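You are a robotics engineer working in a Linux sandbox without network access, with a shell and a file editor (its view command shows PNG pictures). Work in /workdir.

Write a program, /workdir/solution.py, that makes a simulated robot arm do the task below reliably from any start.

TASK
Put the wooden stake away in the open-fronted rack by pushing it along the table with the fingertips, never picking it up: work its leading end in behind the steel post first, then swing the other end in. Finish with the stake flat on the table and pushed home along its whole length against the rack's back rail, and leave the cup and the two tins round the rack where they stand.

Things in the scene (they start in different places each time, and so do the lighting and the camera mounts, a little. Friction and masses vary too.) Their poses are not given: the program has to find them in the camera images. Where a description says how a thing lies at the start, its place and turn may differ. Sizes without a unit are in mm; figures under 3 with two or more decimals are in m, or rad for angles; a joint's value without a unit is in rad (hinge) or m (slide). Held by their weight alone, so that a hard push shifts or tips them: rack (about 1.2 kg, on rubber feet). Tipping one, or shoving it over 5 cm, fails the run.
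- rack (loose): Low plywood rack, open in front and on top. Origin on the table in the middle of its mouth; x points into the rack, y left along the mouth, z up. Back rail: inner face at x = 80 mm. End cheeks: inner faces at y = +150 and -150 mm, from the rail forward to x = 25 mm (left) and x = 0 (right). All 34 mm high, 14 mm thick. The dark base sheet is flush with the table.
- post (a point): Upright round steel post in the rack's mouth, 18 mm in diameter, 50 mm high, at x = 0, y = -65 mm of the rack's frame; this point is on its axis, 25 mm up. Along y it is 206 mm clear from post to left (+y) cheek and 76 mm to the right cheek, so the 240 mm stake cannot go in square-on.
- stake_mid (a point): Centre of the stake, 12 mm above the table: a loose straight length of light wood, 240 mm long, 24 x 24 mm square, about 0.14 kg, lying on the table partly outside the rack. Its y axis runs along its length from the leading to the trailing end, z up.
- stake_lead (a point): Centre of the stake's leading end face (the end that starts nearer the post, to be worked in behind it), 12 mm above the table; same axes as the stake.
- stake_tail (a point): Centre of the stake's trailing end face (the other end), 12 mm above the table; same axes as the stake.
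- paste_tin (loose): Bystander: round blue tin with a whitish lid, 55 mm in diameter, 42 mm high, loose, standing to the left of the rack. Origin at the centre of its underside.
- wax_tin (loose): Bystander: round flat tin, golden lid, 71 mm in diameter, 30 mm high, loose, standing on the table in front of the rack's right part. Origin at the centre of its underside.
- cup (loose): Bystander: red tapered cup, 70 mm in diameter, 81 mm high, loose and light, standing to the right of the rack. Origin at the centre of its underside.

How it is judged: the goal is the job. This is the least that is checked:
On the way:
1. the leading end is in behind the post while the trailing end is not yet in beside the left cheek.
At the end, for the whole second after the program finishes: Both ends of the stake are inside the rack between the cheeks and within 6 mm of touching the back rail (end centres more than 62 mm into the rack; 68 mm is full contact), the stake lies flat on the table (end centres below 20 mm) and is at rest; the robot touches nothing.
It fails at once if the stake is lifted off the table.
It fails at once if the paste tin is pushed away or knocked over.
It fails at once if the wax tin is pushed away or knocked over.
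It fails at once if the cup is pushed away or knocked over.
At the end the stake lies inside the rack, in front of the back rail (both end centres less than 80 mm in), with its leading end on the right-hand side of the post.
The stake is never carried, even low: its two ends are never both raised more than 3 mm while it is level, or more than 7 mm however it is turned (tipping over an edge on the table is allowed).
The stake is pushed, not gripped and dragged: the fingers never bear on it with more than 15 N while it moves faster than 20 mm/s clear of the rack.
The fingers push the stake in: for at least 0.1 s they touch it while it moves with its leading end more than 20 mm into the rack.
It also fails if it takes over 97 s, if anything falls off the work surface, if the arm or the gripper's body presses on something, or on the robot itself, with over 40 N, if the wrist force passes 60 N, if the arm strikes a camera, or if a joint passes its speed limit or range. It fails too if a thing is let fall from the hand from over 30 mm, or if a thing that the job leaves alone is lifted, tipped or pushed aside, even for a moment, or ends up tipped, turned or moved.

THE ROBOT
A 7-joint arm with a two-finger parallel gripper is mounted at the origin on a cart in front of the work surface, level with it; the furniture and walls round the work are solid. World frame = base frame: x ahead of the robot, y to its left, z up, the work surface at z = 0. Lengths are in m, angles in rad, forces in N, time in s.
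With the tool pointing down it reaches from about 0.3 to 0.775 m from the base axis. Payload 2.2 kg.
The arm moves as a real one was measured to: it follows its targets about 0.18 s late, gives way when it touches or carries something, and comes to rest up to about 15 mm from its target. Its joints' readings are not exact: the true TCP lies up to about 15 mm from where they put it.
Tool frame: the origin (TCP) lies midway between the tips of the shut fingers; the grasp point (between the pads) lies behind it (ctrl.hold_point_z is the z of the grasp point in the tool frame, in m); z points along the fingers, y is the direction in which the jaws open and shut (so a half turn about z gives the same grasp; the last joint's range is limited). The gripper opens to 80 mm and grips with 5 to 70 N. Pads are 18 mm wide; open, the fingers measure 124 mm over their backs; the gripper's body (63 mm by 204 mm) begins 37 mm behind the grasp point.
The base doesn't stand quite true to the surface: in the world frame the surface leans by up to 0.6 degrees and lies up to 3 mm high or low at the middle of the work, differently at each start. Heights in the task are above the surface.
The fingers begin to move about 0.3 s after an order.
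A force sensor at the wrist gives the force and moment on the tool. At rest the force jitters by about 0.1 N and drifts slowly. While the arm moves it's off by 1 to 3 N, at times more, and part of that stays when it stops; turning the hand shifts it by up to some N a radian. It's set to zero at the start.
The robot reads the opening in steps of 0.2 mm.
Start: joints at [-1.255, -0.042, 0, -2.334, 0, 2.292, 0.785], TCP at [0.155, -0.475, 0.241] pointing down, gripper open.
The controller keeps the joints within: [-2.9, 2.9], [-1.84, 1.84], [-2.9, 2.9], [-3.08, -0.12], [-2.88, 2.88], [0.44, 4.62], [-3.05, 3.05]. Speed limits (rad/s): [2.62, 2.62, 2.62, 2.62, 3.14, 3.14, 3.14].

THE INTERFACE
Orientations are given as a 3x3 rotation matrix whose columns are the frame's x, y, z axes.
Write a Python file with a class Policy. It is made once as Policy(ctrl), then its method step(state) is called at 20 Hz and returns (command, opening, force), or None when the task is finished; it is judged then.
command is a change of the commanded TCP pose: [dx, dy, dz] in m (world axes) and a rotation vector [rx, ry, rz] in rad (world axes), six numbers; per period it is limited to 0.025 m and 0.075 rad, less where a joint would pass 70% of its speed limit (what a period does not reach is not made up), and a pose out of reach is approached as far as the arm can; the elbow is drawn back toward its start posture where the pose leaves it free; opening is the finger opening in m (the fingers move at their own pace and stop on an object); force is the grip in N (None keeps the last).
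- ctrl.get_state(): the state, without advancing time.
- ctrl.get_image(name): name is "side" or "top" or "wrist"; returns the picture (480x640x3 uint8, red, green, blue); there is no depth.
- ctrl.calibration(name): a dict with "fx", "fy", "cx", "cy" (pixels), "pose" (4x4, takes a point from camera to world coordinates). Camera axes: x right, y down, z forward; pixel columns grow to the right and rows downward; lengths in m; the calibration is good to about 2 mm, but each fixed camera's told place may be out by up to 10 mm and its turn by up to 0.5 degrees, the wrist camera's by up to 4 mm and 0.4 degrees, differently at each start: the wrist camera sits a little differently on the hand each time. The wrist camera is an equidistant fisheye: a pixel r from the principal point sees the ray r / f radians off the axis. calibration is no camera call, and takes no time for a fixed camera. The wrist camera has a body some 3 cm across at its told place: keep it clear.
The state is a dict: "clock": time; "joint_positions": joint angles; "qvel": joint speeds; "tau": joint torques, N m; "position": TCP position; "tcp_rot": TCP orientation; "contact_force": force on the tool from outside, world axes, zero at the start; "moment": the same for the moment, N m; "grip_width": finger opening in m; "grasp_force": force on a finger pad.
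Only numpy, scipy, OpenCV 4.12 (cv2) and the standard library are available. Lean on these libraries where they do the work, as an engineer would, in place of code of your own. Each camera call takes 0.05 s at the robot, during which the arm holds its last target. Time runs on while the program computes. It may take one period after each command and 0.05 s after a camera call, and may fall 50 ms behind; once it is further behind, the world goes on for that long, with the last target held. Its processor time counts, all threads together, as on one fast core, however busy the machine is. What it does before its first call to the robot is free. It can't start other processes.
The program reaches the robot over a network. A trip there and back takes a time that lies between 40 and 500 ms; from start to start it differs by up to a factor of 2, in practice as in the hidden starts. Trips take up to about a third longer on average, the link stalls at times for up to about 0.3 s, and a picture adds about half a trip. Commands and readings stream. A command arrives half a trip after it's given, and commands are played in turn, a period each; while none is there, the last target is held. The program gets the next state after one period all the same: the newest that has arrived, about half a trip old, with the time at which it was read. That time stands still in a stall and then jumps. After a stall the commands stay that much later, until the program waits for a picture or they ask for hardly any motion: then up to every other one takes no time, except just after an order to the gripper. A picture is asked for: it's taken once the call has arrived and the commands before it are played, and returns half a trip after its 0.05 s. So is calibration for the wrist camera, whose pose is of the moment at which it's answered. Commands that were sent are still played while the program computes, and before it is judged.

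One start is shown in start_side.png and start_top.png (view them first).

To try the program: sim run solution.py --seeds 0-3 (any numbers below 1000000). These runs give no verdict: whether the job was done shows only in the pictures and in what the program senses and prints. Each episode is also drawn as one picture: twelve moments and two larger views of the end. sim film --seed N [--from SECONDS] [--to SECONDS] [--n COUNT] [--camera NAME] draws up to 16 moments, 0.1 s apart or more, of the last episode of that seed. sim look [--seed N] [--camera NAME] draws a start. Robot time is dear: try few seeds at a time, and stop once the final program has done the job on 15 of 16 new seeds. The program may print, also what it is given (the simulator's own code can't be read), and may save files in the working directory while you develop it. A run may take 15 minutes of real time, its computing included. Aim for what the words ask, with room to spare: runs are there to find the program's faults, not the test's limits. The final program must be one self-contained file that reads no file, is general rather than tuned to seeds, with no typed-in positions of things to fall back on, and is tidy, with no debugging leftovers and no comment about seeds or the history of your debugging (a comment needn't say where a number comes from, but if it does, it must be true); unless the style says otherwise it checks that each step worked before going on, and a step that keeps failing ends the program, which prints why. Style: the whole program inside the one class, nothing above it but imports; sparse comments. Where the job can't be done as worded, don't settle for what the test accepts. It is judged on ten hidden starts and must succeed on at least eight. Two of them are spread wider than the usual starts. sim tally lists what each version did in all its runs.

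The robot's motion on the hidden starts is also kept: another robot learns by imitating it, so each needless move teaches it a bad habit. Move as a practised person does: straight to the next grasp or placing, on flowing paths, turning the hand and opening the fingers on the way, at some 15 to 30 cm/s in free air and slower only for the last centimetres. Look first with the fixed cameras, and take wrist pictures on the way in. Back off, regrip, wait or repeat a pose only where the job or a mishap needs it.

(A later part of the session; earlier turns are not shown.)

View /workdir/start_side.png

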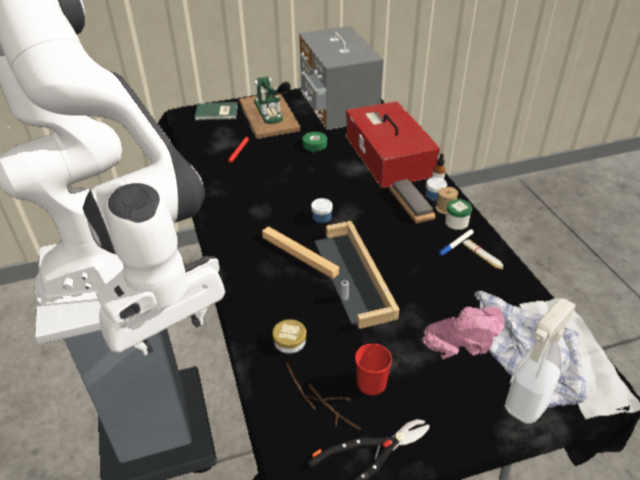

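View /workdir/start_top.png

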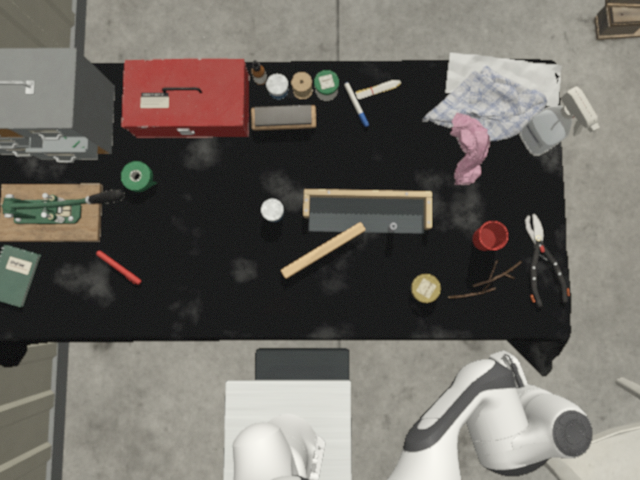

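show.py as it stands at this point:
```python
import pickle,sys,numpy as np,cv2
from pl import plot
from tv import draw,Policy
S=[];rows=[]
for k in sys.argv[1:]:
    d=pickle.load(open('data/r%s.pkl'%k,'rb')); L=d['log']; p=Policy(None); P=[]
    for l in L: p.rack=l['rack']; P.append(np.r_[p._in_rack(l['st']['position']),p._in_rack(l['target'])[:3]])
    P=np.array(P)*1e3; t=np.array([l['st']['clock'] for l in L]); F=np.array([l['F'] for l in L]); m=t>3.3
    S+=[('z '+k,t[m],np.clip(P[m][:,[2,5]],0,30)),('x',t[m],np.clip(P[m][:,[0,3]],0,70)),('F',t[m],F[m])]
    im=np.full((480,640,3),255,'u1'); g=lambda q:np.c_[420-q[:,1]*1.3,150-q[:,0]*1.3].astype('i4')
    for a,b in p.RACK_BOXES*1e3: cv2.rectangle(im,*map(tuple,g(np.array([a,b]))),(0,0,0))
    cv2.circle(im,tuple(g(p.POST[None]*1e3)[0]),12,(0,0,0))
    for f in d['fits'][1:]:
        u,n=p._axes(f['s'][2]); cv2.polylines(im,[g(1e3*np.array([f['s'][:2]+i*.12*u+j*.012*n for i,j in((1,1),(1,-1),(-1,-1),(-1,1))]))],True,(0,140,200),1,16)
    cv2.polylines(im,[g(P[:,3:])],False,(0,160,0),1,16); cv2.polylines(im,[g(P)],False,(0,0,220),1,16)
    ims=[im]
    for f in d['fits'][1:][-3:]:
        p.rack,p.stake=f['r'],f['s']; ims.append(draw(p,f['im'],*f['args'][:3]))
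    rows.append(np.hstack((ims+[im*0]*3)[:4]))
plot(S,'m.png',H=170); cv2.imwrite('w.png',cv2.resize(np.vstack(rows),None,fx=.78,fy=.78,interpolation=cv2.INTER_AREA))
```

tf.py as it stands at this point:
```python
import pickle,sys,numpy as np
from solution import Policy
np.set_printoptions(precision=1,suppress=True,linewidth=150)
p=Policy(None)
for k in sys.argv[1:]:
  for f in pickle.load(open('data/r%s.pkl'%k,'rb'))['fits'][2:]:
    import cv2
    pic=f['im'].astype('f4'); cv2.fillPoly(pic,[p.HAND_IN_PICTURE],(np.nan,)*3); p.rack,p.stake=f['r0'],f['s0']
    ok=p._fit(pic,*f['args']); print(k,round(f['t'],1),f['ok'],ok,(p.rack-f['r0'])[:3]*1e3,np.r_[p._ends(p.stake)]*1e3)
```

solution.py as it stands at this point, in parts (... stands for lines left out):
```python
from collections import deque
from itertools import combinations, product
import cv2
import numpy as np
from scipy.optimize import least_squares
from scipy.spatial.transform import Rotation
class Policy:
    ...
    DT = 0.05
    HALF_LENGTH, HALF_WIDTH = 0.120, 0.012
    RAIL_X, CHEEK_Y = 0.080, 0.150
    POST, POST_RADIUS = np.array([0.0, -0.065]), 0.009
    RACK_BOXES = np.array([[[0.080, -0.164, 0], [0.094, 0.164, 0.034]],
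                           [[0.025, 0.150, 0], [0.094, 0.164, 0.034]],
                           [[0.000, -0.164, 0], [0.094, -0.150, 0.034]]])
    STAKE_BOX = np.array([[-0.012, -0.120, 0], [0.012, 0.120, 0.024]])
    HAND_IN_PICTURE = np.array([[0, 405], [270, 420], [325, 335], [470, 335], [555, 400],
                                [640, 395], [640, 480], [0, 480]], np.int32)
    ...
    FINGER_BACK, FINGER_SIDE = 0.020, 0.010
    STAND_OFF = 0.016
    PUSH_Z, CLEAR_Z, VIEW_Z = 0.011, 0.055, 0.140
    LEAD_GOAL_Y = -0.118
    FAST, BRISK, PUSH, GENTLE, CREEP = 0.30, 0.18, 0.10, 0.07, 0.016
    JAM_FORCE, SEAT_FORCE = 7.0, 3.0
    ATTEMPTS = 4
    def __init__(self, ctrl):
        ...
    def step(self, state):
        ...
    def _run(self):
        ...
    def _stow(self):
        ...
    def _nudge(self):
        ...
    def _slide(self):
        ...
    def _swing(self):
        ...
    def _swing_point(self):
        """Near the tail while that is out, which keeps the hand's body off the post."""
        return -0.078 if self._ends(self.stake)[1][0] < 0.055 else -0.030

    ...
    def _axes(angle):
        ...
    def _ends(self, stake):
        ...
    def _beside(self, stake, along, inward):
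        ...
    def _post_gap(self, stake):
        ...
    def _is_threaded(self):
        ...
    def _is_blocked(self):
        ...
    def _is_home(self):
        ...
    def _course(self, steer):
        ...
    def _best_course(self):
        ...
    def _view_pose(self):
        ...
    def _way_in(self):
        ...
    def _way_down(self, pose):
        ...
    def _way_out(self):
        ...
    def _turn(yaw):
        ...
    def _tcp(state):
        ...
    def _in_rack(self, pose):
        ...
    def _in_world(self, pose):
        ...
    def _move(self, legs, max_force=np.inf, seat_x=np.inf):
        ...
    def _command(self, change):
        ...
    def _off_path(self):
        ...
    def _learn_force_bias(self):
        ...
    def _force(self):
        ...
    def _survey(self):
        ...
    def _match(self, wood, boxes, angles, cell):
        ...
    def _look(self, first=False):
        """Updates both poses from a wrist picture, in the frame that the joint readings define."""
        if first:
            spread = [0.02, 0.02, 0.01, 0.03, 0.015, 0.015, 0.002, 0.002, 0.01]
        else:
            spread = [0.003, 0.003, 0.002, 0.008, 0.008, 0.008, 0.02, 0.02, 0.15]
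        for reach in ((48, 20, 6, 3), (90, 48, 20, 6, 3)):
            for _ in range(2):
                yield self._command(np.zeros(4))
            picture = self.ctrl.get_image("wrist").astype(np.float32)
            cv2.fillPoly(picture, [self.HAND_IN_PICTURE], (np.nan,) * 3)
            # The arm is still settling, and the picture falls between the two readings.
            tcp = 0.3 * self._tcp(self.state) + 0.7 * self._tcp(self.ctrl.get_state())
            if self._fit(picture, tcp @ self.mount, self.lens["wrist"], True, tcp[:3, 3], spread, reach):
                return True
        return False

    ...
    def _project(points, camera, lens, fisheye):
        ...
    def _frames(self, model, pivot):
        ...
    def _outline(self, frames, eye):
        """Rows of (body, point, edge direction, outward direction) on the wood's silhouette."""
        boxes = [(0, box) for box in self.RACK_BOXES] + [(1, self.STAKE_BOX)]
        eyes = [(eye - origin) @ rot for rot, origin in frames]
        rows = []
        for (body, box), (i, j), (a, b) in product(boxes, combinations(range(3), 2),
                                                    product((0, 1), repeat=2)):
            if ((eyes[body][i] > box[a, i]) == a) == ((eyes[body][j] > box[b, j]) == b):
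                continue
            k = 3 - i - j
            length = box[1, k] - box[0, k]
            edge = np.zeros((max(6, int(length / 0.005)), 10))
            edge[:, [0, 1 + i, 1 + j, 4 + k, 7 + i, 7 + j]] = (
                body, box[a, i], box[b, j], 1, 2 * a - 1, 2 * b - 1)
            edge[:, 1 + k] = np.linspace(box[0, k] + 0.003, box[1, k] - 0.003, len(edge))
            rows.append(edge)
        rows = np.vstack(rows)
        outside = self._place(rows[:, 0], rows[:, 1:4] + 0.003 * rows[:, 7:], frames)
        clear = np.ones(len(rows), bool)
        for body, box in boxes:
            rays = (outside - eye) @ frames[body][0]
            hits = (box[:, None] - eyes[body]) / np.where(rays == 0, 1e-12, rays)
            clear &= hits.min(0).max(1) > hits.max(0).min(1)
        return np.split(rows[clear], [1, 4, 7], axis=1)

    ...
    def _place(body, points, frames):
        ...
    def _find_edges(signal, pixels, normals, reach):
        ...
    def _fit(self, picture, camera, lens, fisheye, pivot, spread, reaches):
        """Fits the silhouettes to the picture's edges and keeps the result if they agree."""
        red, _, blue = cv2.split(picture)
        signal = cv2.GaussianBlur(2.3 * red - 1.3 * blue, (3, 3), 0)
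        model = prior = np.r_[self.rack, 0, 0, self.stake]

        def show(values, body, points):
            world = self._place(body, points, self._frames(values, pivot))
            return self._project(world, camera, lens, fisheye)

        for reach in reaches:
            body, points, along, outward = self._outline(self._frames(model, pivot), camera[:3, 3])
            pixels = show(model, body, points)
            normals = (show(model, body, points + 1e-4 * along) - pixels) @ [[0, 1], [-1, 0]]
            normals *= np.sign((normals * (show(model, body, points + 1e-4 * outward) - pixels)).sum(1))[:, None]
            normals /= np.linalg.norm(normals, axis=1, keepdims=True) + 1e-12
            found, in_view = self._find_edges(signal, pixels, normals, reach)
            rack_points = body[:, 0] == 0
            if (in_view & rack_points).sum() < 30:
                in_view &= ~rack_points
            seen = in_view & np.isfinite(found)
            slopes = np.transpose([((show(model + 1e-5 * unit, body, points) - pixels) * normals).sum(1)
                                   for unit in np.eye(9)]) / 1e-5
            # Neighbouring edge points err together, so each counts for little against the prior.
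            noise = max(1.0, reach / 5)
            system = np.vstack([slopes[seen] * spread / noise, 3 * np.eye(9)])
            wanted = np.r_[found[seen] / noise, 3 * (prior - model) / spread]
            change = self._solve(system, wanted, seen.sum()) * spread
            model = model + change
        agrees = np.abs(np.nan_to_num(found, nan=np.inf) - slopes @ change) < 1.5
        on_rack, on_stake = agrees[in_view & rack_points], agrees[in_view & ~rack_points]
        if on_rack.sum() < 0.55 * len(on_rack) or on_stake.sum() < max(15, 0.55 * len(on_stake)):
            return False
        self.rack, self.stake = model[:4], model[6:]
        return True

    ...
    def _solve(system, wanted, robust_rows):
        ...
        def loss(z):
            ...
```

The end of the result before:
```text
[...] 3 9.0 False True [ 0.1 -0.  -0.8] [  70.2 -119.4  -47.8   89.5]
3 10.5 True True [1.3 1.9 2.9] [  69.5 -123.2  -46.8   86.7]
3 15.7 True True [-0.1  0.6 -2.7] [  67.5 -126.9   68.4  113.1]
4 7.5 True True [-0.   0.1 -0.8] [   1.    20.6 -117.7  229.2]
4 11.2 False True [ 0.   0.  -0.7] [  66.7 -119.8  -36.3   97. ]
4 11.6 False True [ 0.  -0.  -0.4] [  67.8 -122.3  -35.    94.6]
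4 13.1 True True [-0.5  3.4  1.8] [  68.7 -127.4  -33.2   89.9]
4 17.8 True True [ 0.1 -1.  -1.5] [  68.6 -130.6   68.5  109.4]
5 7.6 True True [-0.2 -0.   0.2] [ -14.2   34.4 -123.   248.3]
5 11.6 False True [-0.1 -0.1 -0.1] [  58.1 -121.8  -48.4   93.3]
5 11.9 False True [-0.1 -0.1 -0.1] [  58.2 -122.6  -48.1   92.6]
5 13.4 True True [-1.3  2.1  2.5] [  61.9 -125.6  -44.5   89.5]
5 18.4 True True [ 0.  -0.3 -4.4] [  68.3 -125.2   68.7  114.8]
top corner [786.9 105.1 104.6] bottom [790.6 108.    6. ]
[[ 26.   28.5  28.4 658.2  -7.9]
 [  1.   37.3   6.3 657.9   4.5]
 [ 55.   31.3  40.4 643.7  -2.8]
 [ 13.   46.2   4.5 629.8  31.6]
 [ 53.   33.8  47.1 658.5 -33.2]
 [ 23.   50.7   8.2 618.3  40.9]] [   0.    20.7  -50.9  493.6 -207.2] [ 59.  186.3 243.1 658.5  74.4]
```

```bash
cd /workdir; sed -i 's/0.3 \* self._tcp(self.state) + 0.7 \*/0.1 * self._tcp(self.state) + 0.9 */' solution.py; cat solution.py devtail.py > dev.py; sim run dev.py --seeds 3,26,49,51; python3 show.py 6 7 8 9
```

View /workdir/w.png

View /workdir/m.png

```text
seed 3: ran (16.26 s)
  peaks (forces smoothed over 0.04 s; joint_speed as a share of its limit): {'wrist_N': 4.58, 'joint_speed': 0.17}
  printed:
    0.0 True rack [601.9, -120.0, 0.2, -0.4] pred [-13.5, 9.1, -122.5, 222.9, 27.0] seen [-15.3, 11.5, -123.5, 225.8, 26.8] gap -0
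    3.1 True rack [607.5, -118.6, 3.2, -1.0] pred [-15.3, 11.5, -123.5, 225.8, 26.8] seen [-16.2, 10.3, -122.9, 225.3, 26.4] gap -2
    7.1 True rack [607.5, -118.6, 2.1, -1.0] pred [5.1, 22.2, -122.9, 225.3, 32.2] seen [3.8, 20.5, -117.2, 227.9, 30.3] gap 25
    10.9 True rack [607.5, -118.5, 2.9, -1.0] pred [69.3, -121.3, -39.1, 92.8, 26.9] seen [65.5, -117.8, -35.6, 99.9, 24.9] gap 16
    14.7 True rack [602.9, -116.6, 4.6, -1.3] pred [68.0, -122.8, 68.0, 117.2, 0.0] seen [66.5, -124.4, 67.6, 115.6, -0.3] gap 46
    The stake is home.
    log 8
seed 26: ran (13.95 s)
  peaks (forces smoothed over 0.04 s; joint_speed as a share of its limit): {'wrist_N': 4.66, 'joint_speed': 0.21}
  printed:
    0.0 True rack [640.3, 3.9, 0.1, 1.6] pred [6.5, 9.1, -102.5, 222.9, 27.0] seen [7.9, 14.9, -100.6, 229.0, 26.9] gap 22
    3.6 True rack [654.4, -7.3, 2.3, 1.1] pred [7.9, 14.9, -100.6, 229.0, 26.9] seen [6.6, 15.7, -101.1, 230.1, 26.7] gap 21
    8.4 True rack [654.4, -7.2, 2.4, 1.1] pred [69.2, -120.7, -33.9, 96.0, 25.4] seen [66.2, -116.4, -32.0, 102.6, 24.2] gap 18
    12.3 True rack [651.4, -5.2, 4.0, 0.8] pred [68.0, -121.4, 68.0, 118.6, 0.0] seen [66.3, -124.4, 67.8, 115.6, -0.4] gap 46
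    The stake is home.
    log 7
seed 49: ran (13.73 s)
  peaks (forces smoothed over 0.04 s; joint_speed as a share of its limit): {'wrist_N': 6.42, 'joint_speed': 0.2}
  printed:
    0.0 True rack [613.1, 37.1, 0.2, -0.1] pred [28.3, 10.8, -132.3, 189.2, 42.0] seen [27.1, 11.9, -130.9, 192.5, 41.2] gap 50
    3.5 True rack [619.4, 33.4, 7.5, -0.4] pred [27.1, 11.9, -130.9, 192.5, 41.2] seen [26.5, 10.9, -131.7, 191.4, 41.2] gap 49
    8.2 True rack [619.4, 33.5, 6.7, -0.4] pred [69.6, -120.0, -49.9, 88.1, 29.9] seen [67.2, -118.7, -46.2, 92.8, 28.2] gap 13
    12.1 True rack [615.1, 33.0, 9.4, -0.5] pred [68.0, -123.7, 68.0, 116.3, 0.0] seen [67.7, -124.2, 68.2, 115.8, -0.1] gap 47
    The stake is home.
    log 9
seed 51: ran (13.51 s)
  peaks (forces smoothed over 0.04 s; joint_speed as a share of its limit): {'wrist_N': 5.29, 'joint_speed': 0.17}
  printed:
    0.0 True rack [546.6, -194.0, 0.2, -7.6] pred [26.4, 12.4, -124.6, 198.9, 39.0] seen [23.2, 13.5, -120.7, 205.6, 36.8] gap 45
    3.1 True rack [556.1, -206.9, -1.0, -8.0] pred [23.2, 13.5, -120.7, 205.6, 36.8] seen [22.8, 13.1, -120.1, 205.9, 36.5] gap 44
    8.1 True rack [556.0, -206.8, -1.4, -8.1] pred [69.4, -120.2, -41.7, 92.5, 27.6] seen [65.2, -117.0, -43.5, 96.9, 26.9] gap 14
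    11.9 True rack [552.2, -204.9, 0.2, -8.1] pred [68.0, -122.0, 68.0, 118.0, 0.0] seen [66.5, -123.7, 67.9, 116.3, -0.3] gap 46
    The stake is home.
    log 6
seed 3 drawn, picture: /workdir/pics/film_14_3.png
seed 26 drawn, picture: /workdir/pics/film_14_26.png
seed 49 drawn, picture: /workdir/pics/film_14_49.png
seed 51 drawn, picture: /workdir/pics/film_14_51.png
4 run
```

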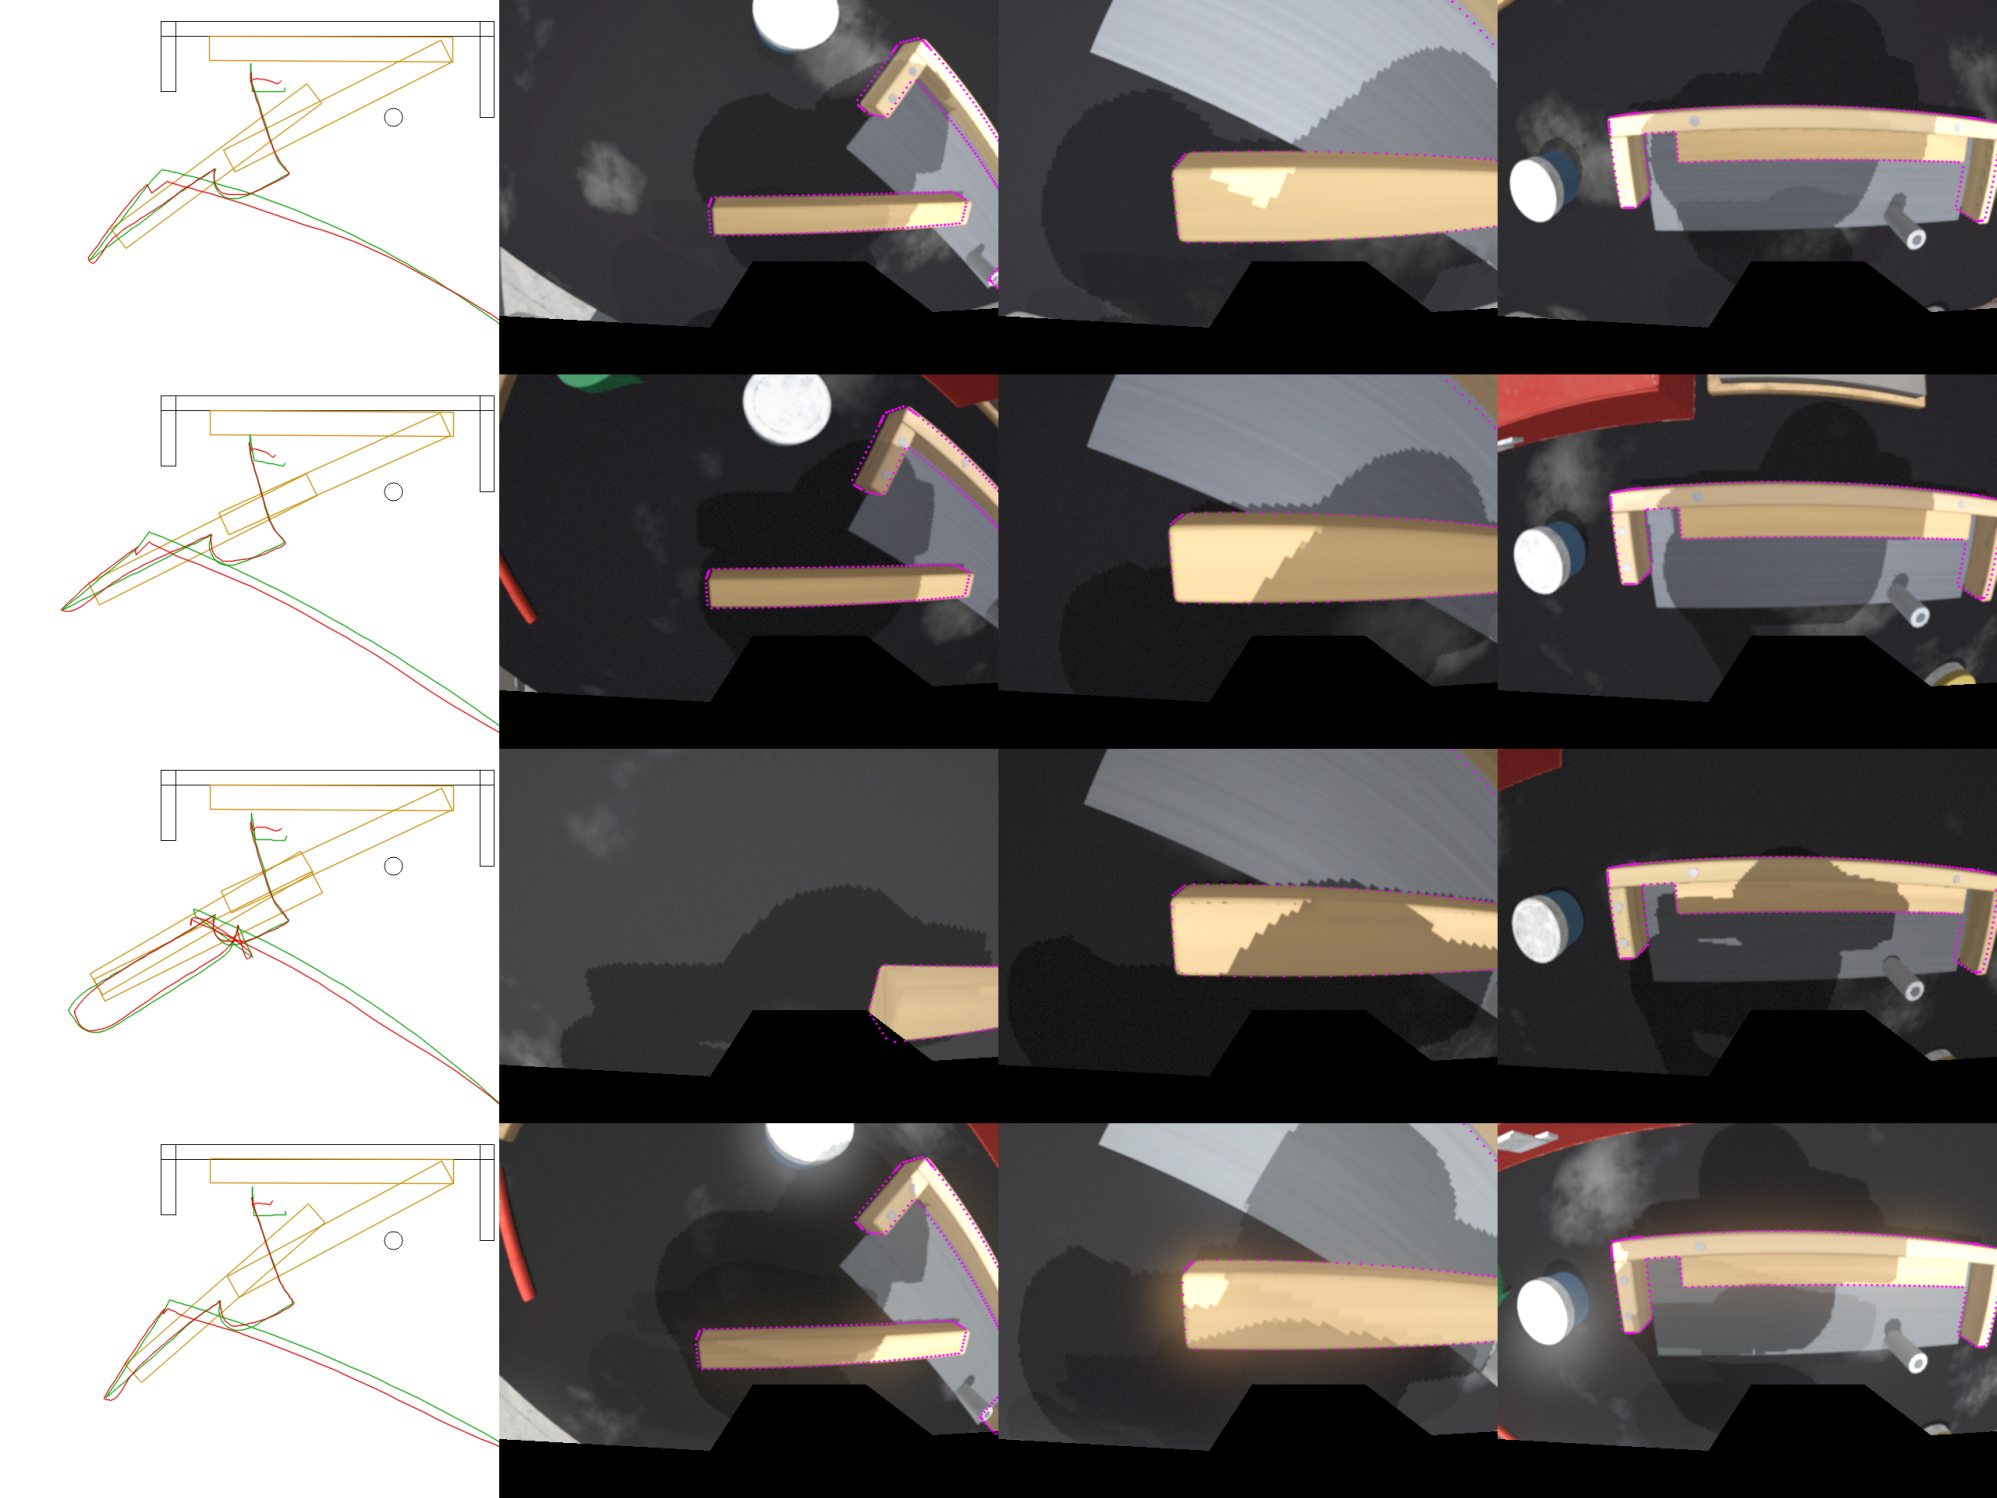

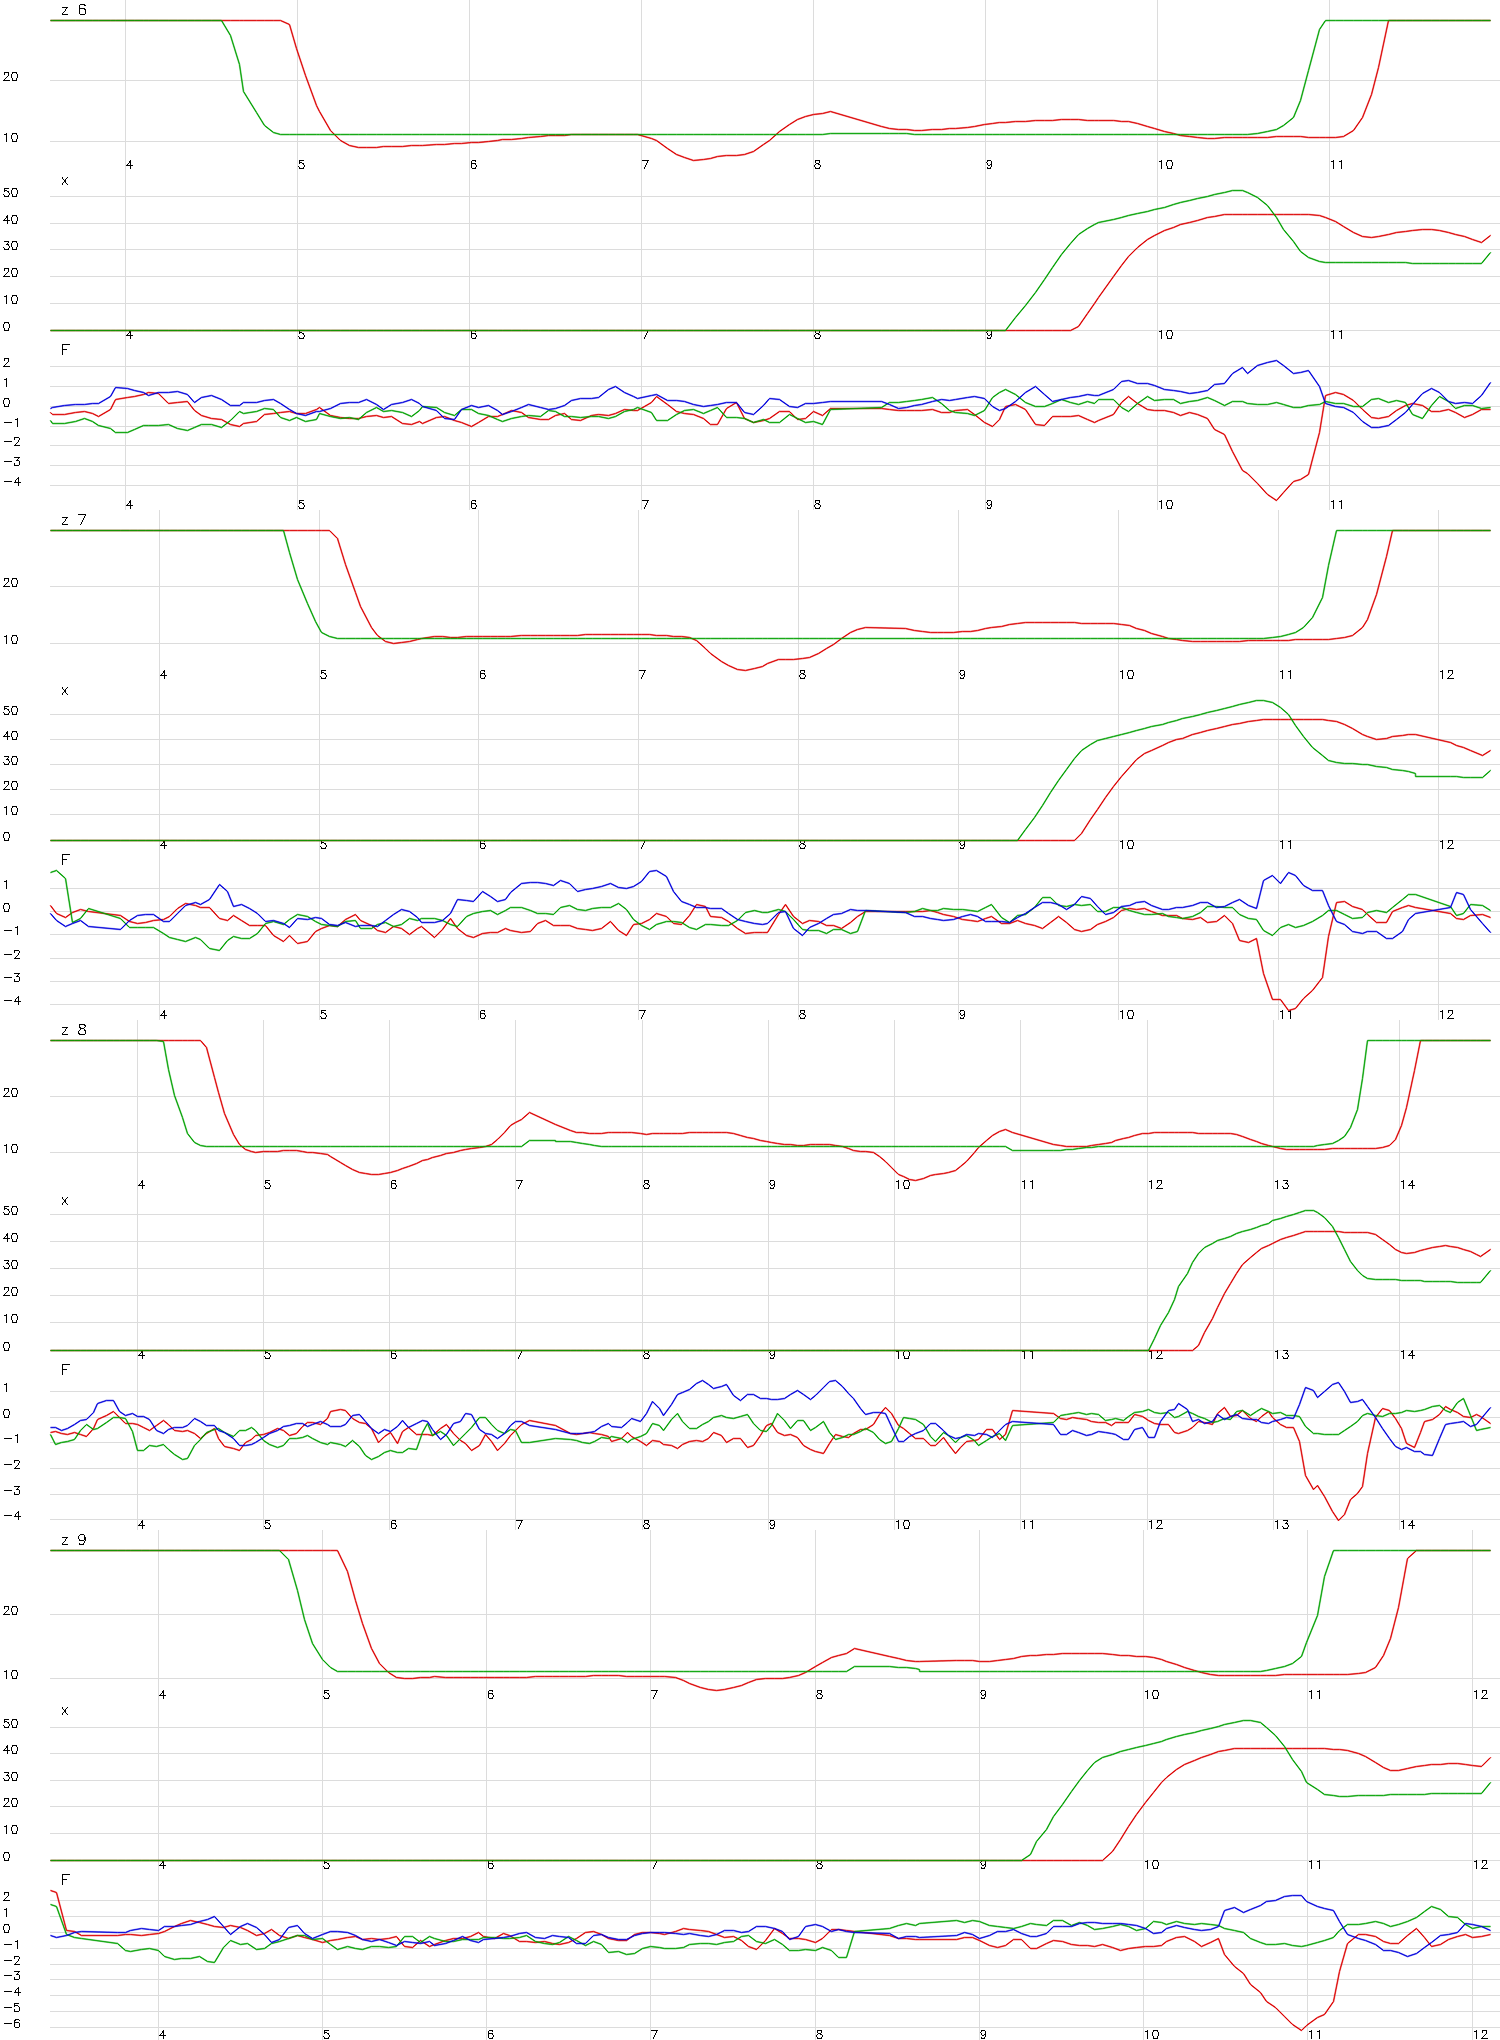

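```bash
cd /workdir; python3 - <<'E'
s=open('solution.py').read()
s=s.replace("return -0.078 if","return -0.068 if").replace("7.0, 3.0","7.0, 3.5").replace("int(length / 0.005)","int(length / 0.004)")
open('solution.py','w').write(s)
open('/tmp/solution.py','w').write(s.replace("        if on_rack.sum() <","        print('   ',on_rack.sum(),len(on_rack),on_stake.sum(),len(on_stake),end=' ')\n        if on_rack.sum() <"))
E
cp tf.py /tmp/tf.py; sed -i 's/\[2:\]/[0:]/; s/cv2.fillPoly(pic,\[p.HAND_IN_PICTURE\],(np.nan,)\*3)/cv2.fillPoly(pic,[p.HAND_IN_PICTURE],(np.nan,)*3) if f["args"][2] else 0/' /tmp/tf.py; python3 /tmp/tf.py 1 4 5 6 8 9 | cut -c1-60
cat > tw.py <<'E'
import numpy as np,time
from solution import Policy
p=Policy(None); rng=np.random.default_rng(0); nb=0; T=0
for i in range(400):
    a=np.radians(rng.uniform(17,50)); lead=np.array([rng.uniform(-.04,.04),rng.uniform(-.02,.06)]); p.stake=np.r_[lead-.12*p._axes(a)[0],a]; n=0
    while p._is_blocked() and n<4:
        tail=p._ends(p.stake)[1]; turn=np.clip((.03-p._post_gap(p.stake))/np.linalg.norm(p.POST-tail),.05,.3); an=p.stake[2]+turn; p.stake=np.r_[tail+.12*p._axes(an)[0],an]; n+=1
    t=time.process_time(); c,g=p._best_course(); T=max(T,time.process_time()-t); nb+=n>0
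    if g<.005 or n>1 or len(c)>=120: print(np.round(lead*1e3),round(np.degrees(a)),n,round(g*1e3),round(np.degrees(p.stake[2])),round(np.degrees(c[-1][2])))
print(nb,T)
E
python3 tw.py
cat > f1.py <<'E'

Dev=Policy
class Policy(Dev):
    n=0;m=0
    def _slide(s):
        s.n+=1; s.LEAD_GOAL_Y=-0.085 if s.n==1 else Base.LEAD_GOAL_Y
        return (yield from super()._slide())
    def _move(s,legs,max_force=np.inf,seat_x=np.inf):
        if seat_x<1:
            s.m+=1
            if s.m==1: legs=legs[:-1]+[(legs[-2][0]+[.005,0,0,0],.016)]
        return (yield from super()._move(legs,max_force,seat_x))
E
cat > f2.py <<'E'

Dev=Policy
class Policy(Dev):
    n=0
    def _slide(s):
        r=yield from super()._slide(); s.n+=1
        return r
    def _is_blocked(s): return s.n>0 and super()._is_blocked()
    def _best_course(s): return super()._best_course() if s.n else s._course(np.radians(12))
E
cat solution.py devtail.py f1.py > dev1.py; cat solution.py devtail.py f2.py > dev2.py; sim run dev1.py --seeds 7; sim run dev2.py --seeds 5; python3 show.py 10 11
```

View /workdir/w.png

View /workdir/m.png

```text
    258 302 144 144 1 0.0 True True [4.2 0.7 0.1] [  -0.2   
    121 123 144 144 1 3.6 True True [ 10.6 -16.8   3.6] [  -
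    0 0 75 81 1 8.4 True True [-0.   0.1 -1.1] [  66.8 -116.
    186 216 66 66 1 12.3 True True [-4.1  2.2  2.7] [  68.7 
    300 306 144 144 4 0.0 True True [0.5 1.7 0.2] [ -19.5   
    121 141 143 144 4 3.4 True True [ 8.  -6.4  1.7] [ -21.2
    0 0 39 39 4 7.5 True True [-0.   0.  -0.8] [   1.    20.
    0 0 70 75 4 11.2 False True [ 0.   0.  -0.7] [  66.6 -11
    0 0 70 76 4 11.6 False True [ 0.  -0.  -0.4] [  67.8 -12
    216 283 128 128 4 13.1 True True [-0.6  3.7  1.6] [  68.
    177 224 65 65 4 17.8 True True [ 0.1 -1.  -1.6] [  68.5 
    286 304 144 144 5 0.0 True True [ 1.9 -1.3  0.2] [ -20.8
    143 145 139 144 5 3.6 True True [ -3.1 -12.8   6.2] [ -2
    0 0 32 35 5 7.6 True True [-0.2 -0.   0.2] [ -14.1   34.
    0 0 70 76 5 11.6 False True [-0.1 -0.1 -0.1] [  58.1 -12
    0 0 70 76 5 11.9 False True [-0.1 -0.1 -0.1] [  58.3 -12
    255 288 135 135 5 13.4 True True [-1.3  2.3  2.4] [  62.
    208 228 66 66 5 18.4 True True [-0.  -0.1 -4.6] [  68.2 
    294 302 144 144 6 0.0 True True [ 2.6 -2.1  0.2] [  23. 
    133 144 143 144 6 3.1 True True [  9.4 -12.9  -1.5] [  2
    0 0 75 81 6 8.1 True True [-0.1  0.1 -0.3] [  65.2 -117.
    185 221 66 66 6 11.9 True True [-3.8  1.9  1.5] [  66.5 
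    296 302 144 144 8 0.0 True True [2.  0.  0.3] [ -15.4   
    136 144 138 144 8 3.1 True True [5.4 1.3 2.8] [ -16.3   
    0 0 42 43 8 7.1 True True [ 0.1  0.  -1.1] [   3.8   20.
    0 0 73 80 8 10.9 True True [-0.   0.1  0.7] [  65.5 -117
    187 225 66 66 8 14.7 True True [-4.7  1.9  1.7] [  66.5 
    266 301 144 144 9 0.0 True True [5.2 1.1 0.2] [  27.    
    139 155 143 144 9 3.5 True True [ 6.1 -3.6  7. ] [  26.4
    0 0 73 80 9 8.2 True True [ 0.   0.1 -0.8] [  67.2 -118.
    199 212 66 66 9 12.1 True True [-4.3 -0.6  2.9] [  67.7 
92 0.008890706000000748
seed 7: ran (22.65 s)
  peaks (forces smoothed over 0.04 s; joint_speed as a share of its limit): {'wrist_N': 4.42, 'joint_speed': 0.18}
  printed:
    0.0 True rack [633.2, -116.0, 0.2, -7.0] pred [11.7, 41.5, -129.3, 235.7, 36.0] seen [10.4, 43.2, -137.5, 232.2, 38.0] gap 54
    3.5 True rack [634.4, -123.1, 8.2, -7.7] pred [10.4, 43.2, -137.5, 232.2, 38.0] seen [9.5, 42.3, -137.8, 231.9, 37.9] gap 52
    8.6 True rack [634.4, -123.0, 7.2, -7.7] pred [69.7, -87.0, -53.3, 119.1, 30.8] seen [66.3, -82.2, -50.5, 127.4, 29.1] gap 29
    Looking again: the leading end is not far enough in behind the post.
    10.2 True rack [632.3, -118.6, 10.2, -7.9] pred [66.3, -82.2, -50.5, 127.4, 29.1] seen [69.0, -87.6, -48.1, 121.9, 29.2] gap 28
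    14.1 True rack [632.3, -118.5, 7.4, -7.9] pred [69.2, -121.3, -34.2, 95.3, 25.5] seen [68.7, -115.3, -34.6, 101.3, 25.5] gap 19
    Looking again: the swing was stopped short of the rail.
    17.4 True rack [629.6, -118.9, 10.1, -7.8] pred [68.7, -115.3, 54.8, 124.3, 3.3] seen [62.7, -120.4, 62.2, 119.6, 0.1] gap 42
    21.1 True rack [629.2, -119.4, 11.3, -7.9] pred [68.0, -125.4, 68.0, 114.6, 0.0] seen [68.4, -121.3, 68.7, 118.7, -0.1] gap 47
    The stake is home.
    log 10
seed 7 drawn, picture: /workdir/pics/film_15_7.png
1 run
seed 5: ran (12.25 s)
  peaks (forces smoothed over 0.04 s; joint_speed as a share of its limit): {'wrist_N': 6.99, 'joint_speed': 0.2}
  printed:
    0.0 True rack [488.5, -18.3, 0.2, -6.4] pred [-19.8, 7.8, -117.5, 227.1, 24.0] seen [-19.5, 6.6, -119.7, 224.7, 24.7] gap -9
    3.5 True rack [496.9, -22.5, 1.7, -6.9] pred [-19.5, 6.6, -119.7, 224.7, 24.7] seen [-20.8, 7.5, -120.9, 225.6, 24.6] gap -10
    8.4 True rack [496.5, -22.6, 0.3, -6.9] pred [27.7, -118.3, -45.3, 110.3, 17.7] seen [26.7, -120.2, -78.4, 95.5, 26.0] gap -21
    Looking again: the leading end is not far enough in behind the post.
    10.4 False rack [496.5, -22.6, 0.3, -6.9] pred [26.7, -120.2, -78.4, 95.5, 26.0] seen [26.7, -120.2, -78.4, 95.5, 26.0] gap -21
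    10.8 False rack [496.5, -22.6, 0.3, -6.9] pred [26.7, -120.2, -78.4, 95.5, 26.0] seen [26.7, -120.2, -78.4, 95.5, 26.0] gap -21
    Stopped: the wrist camera does not show the rack and the stake.
    log 11
seed 5 drawn, picture: /workdir/pics/film_16_5.png
1 run
```

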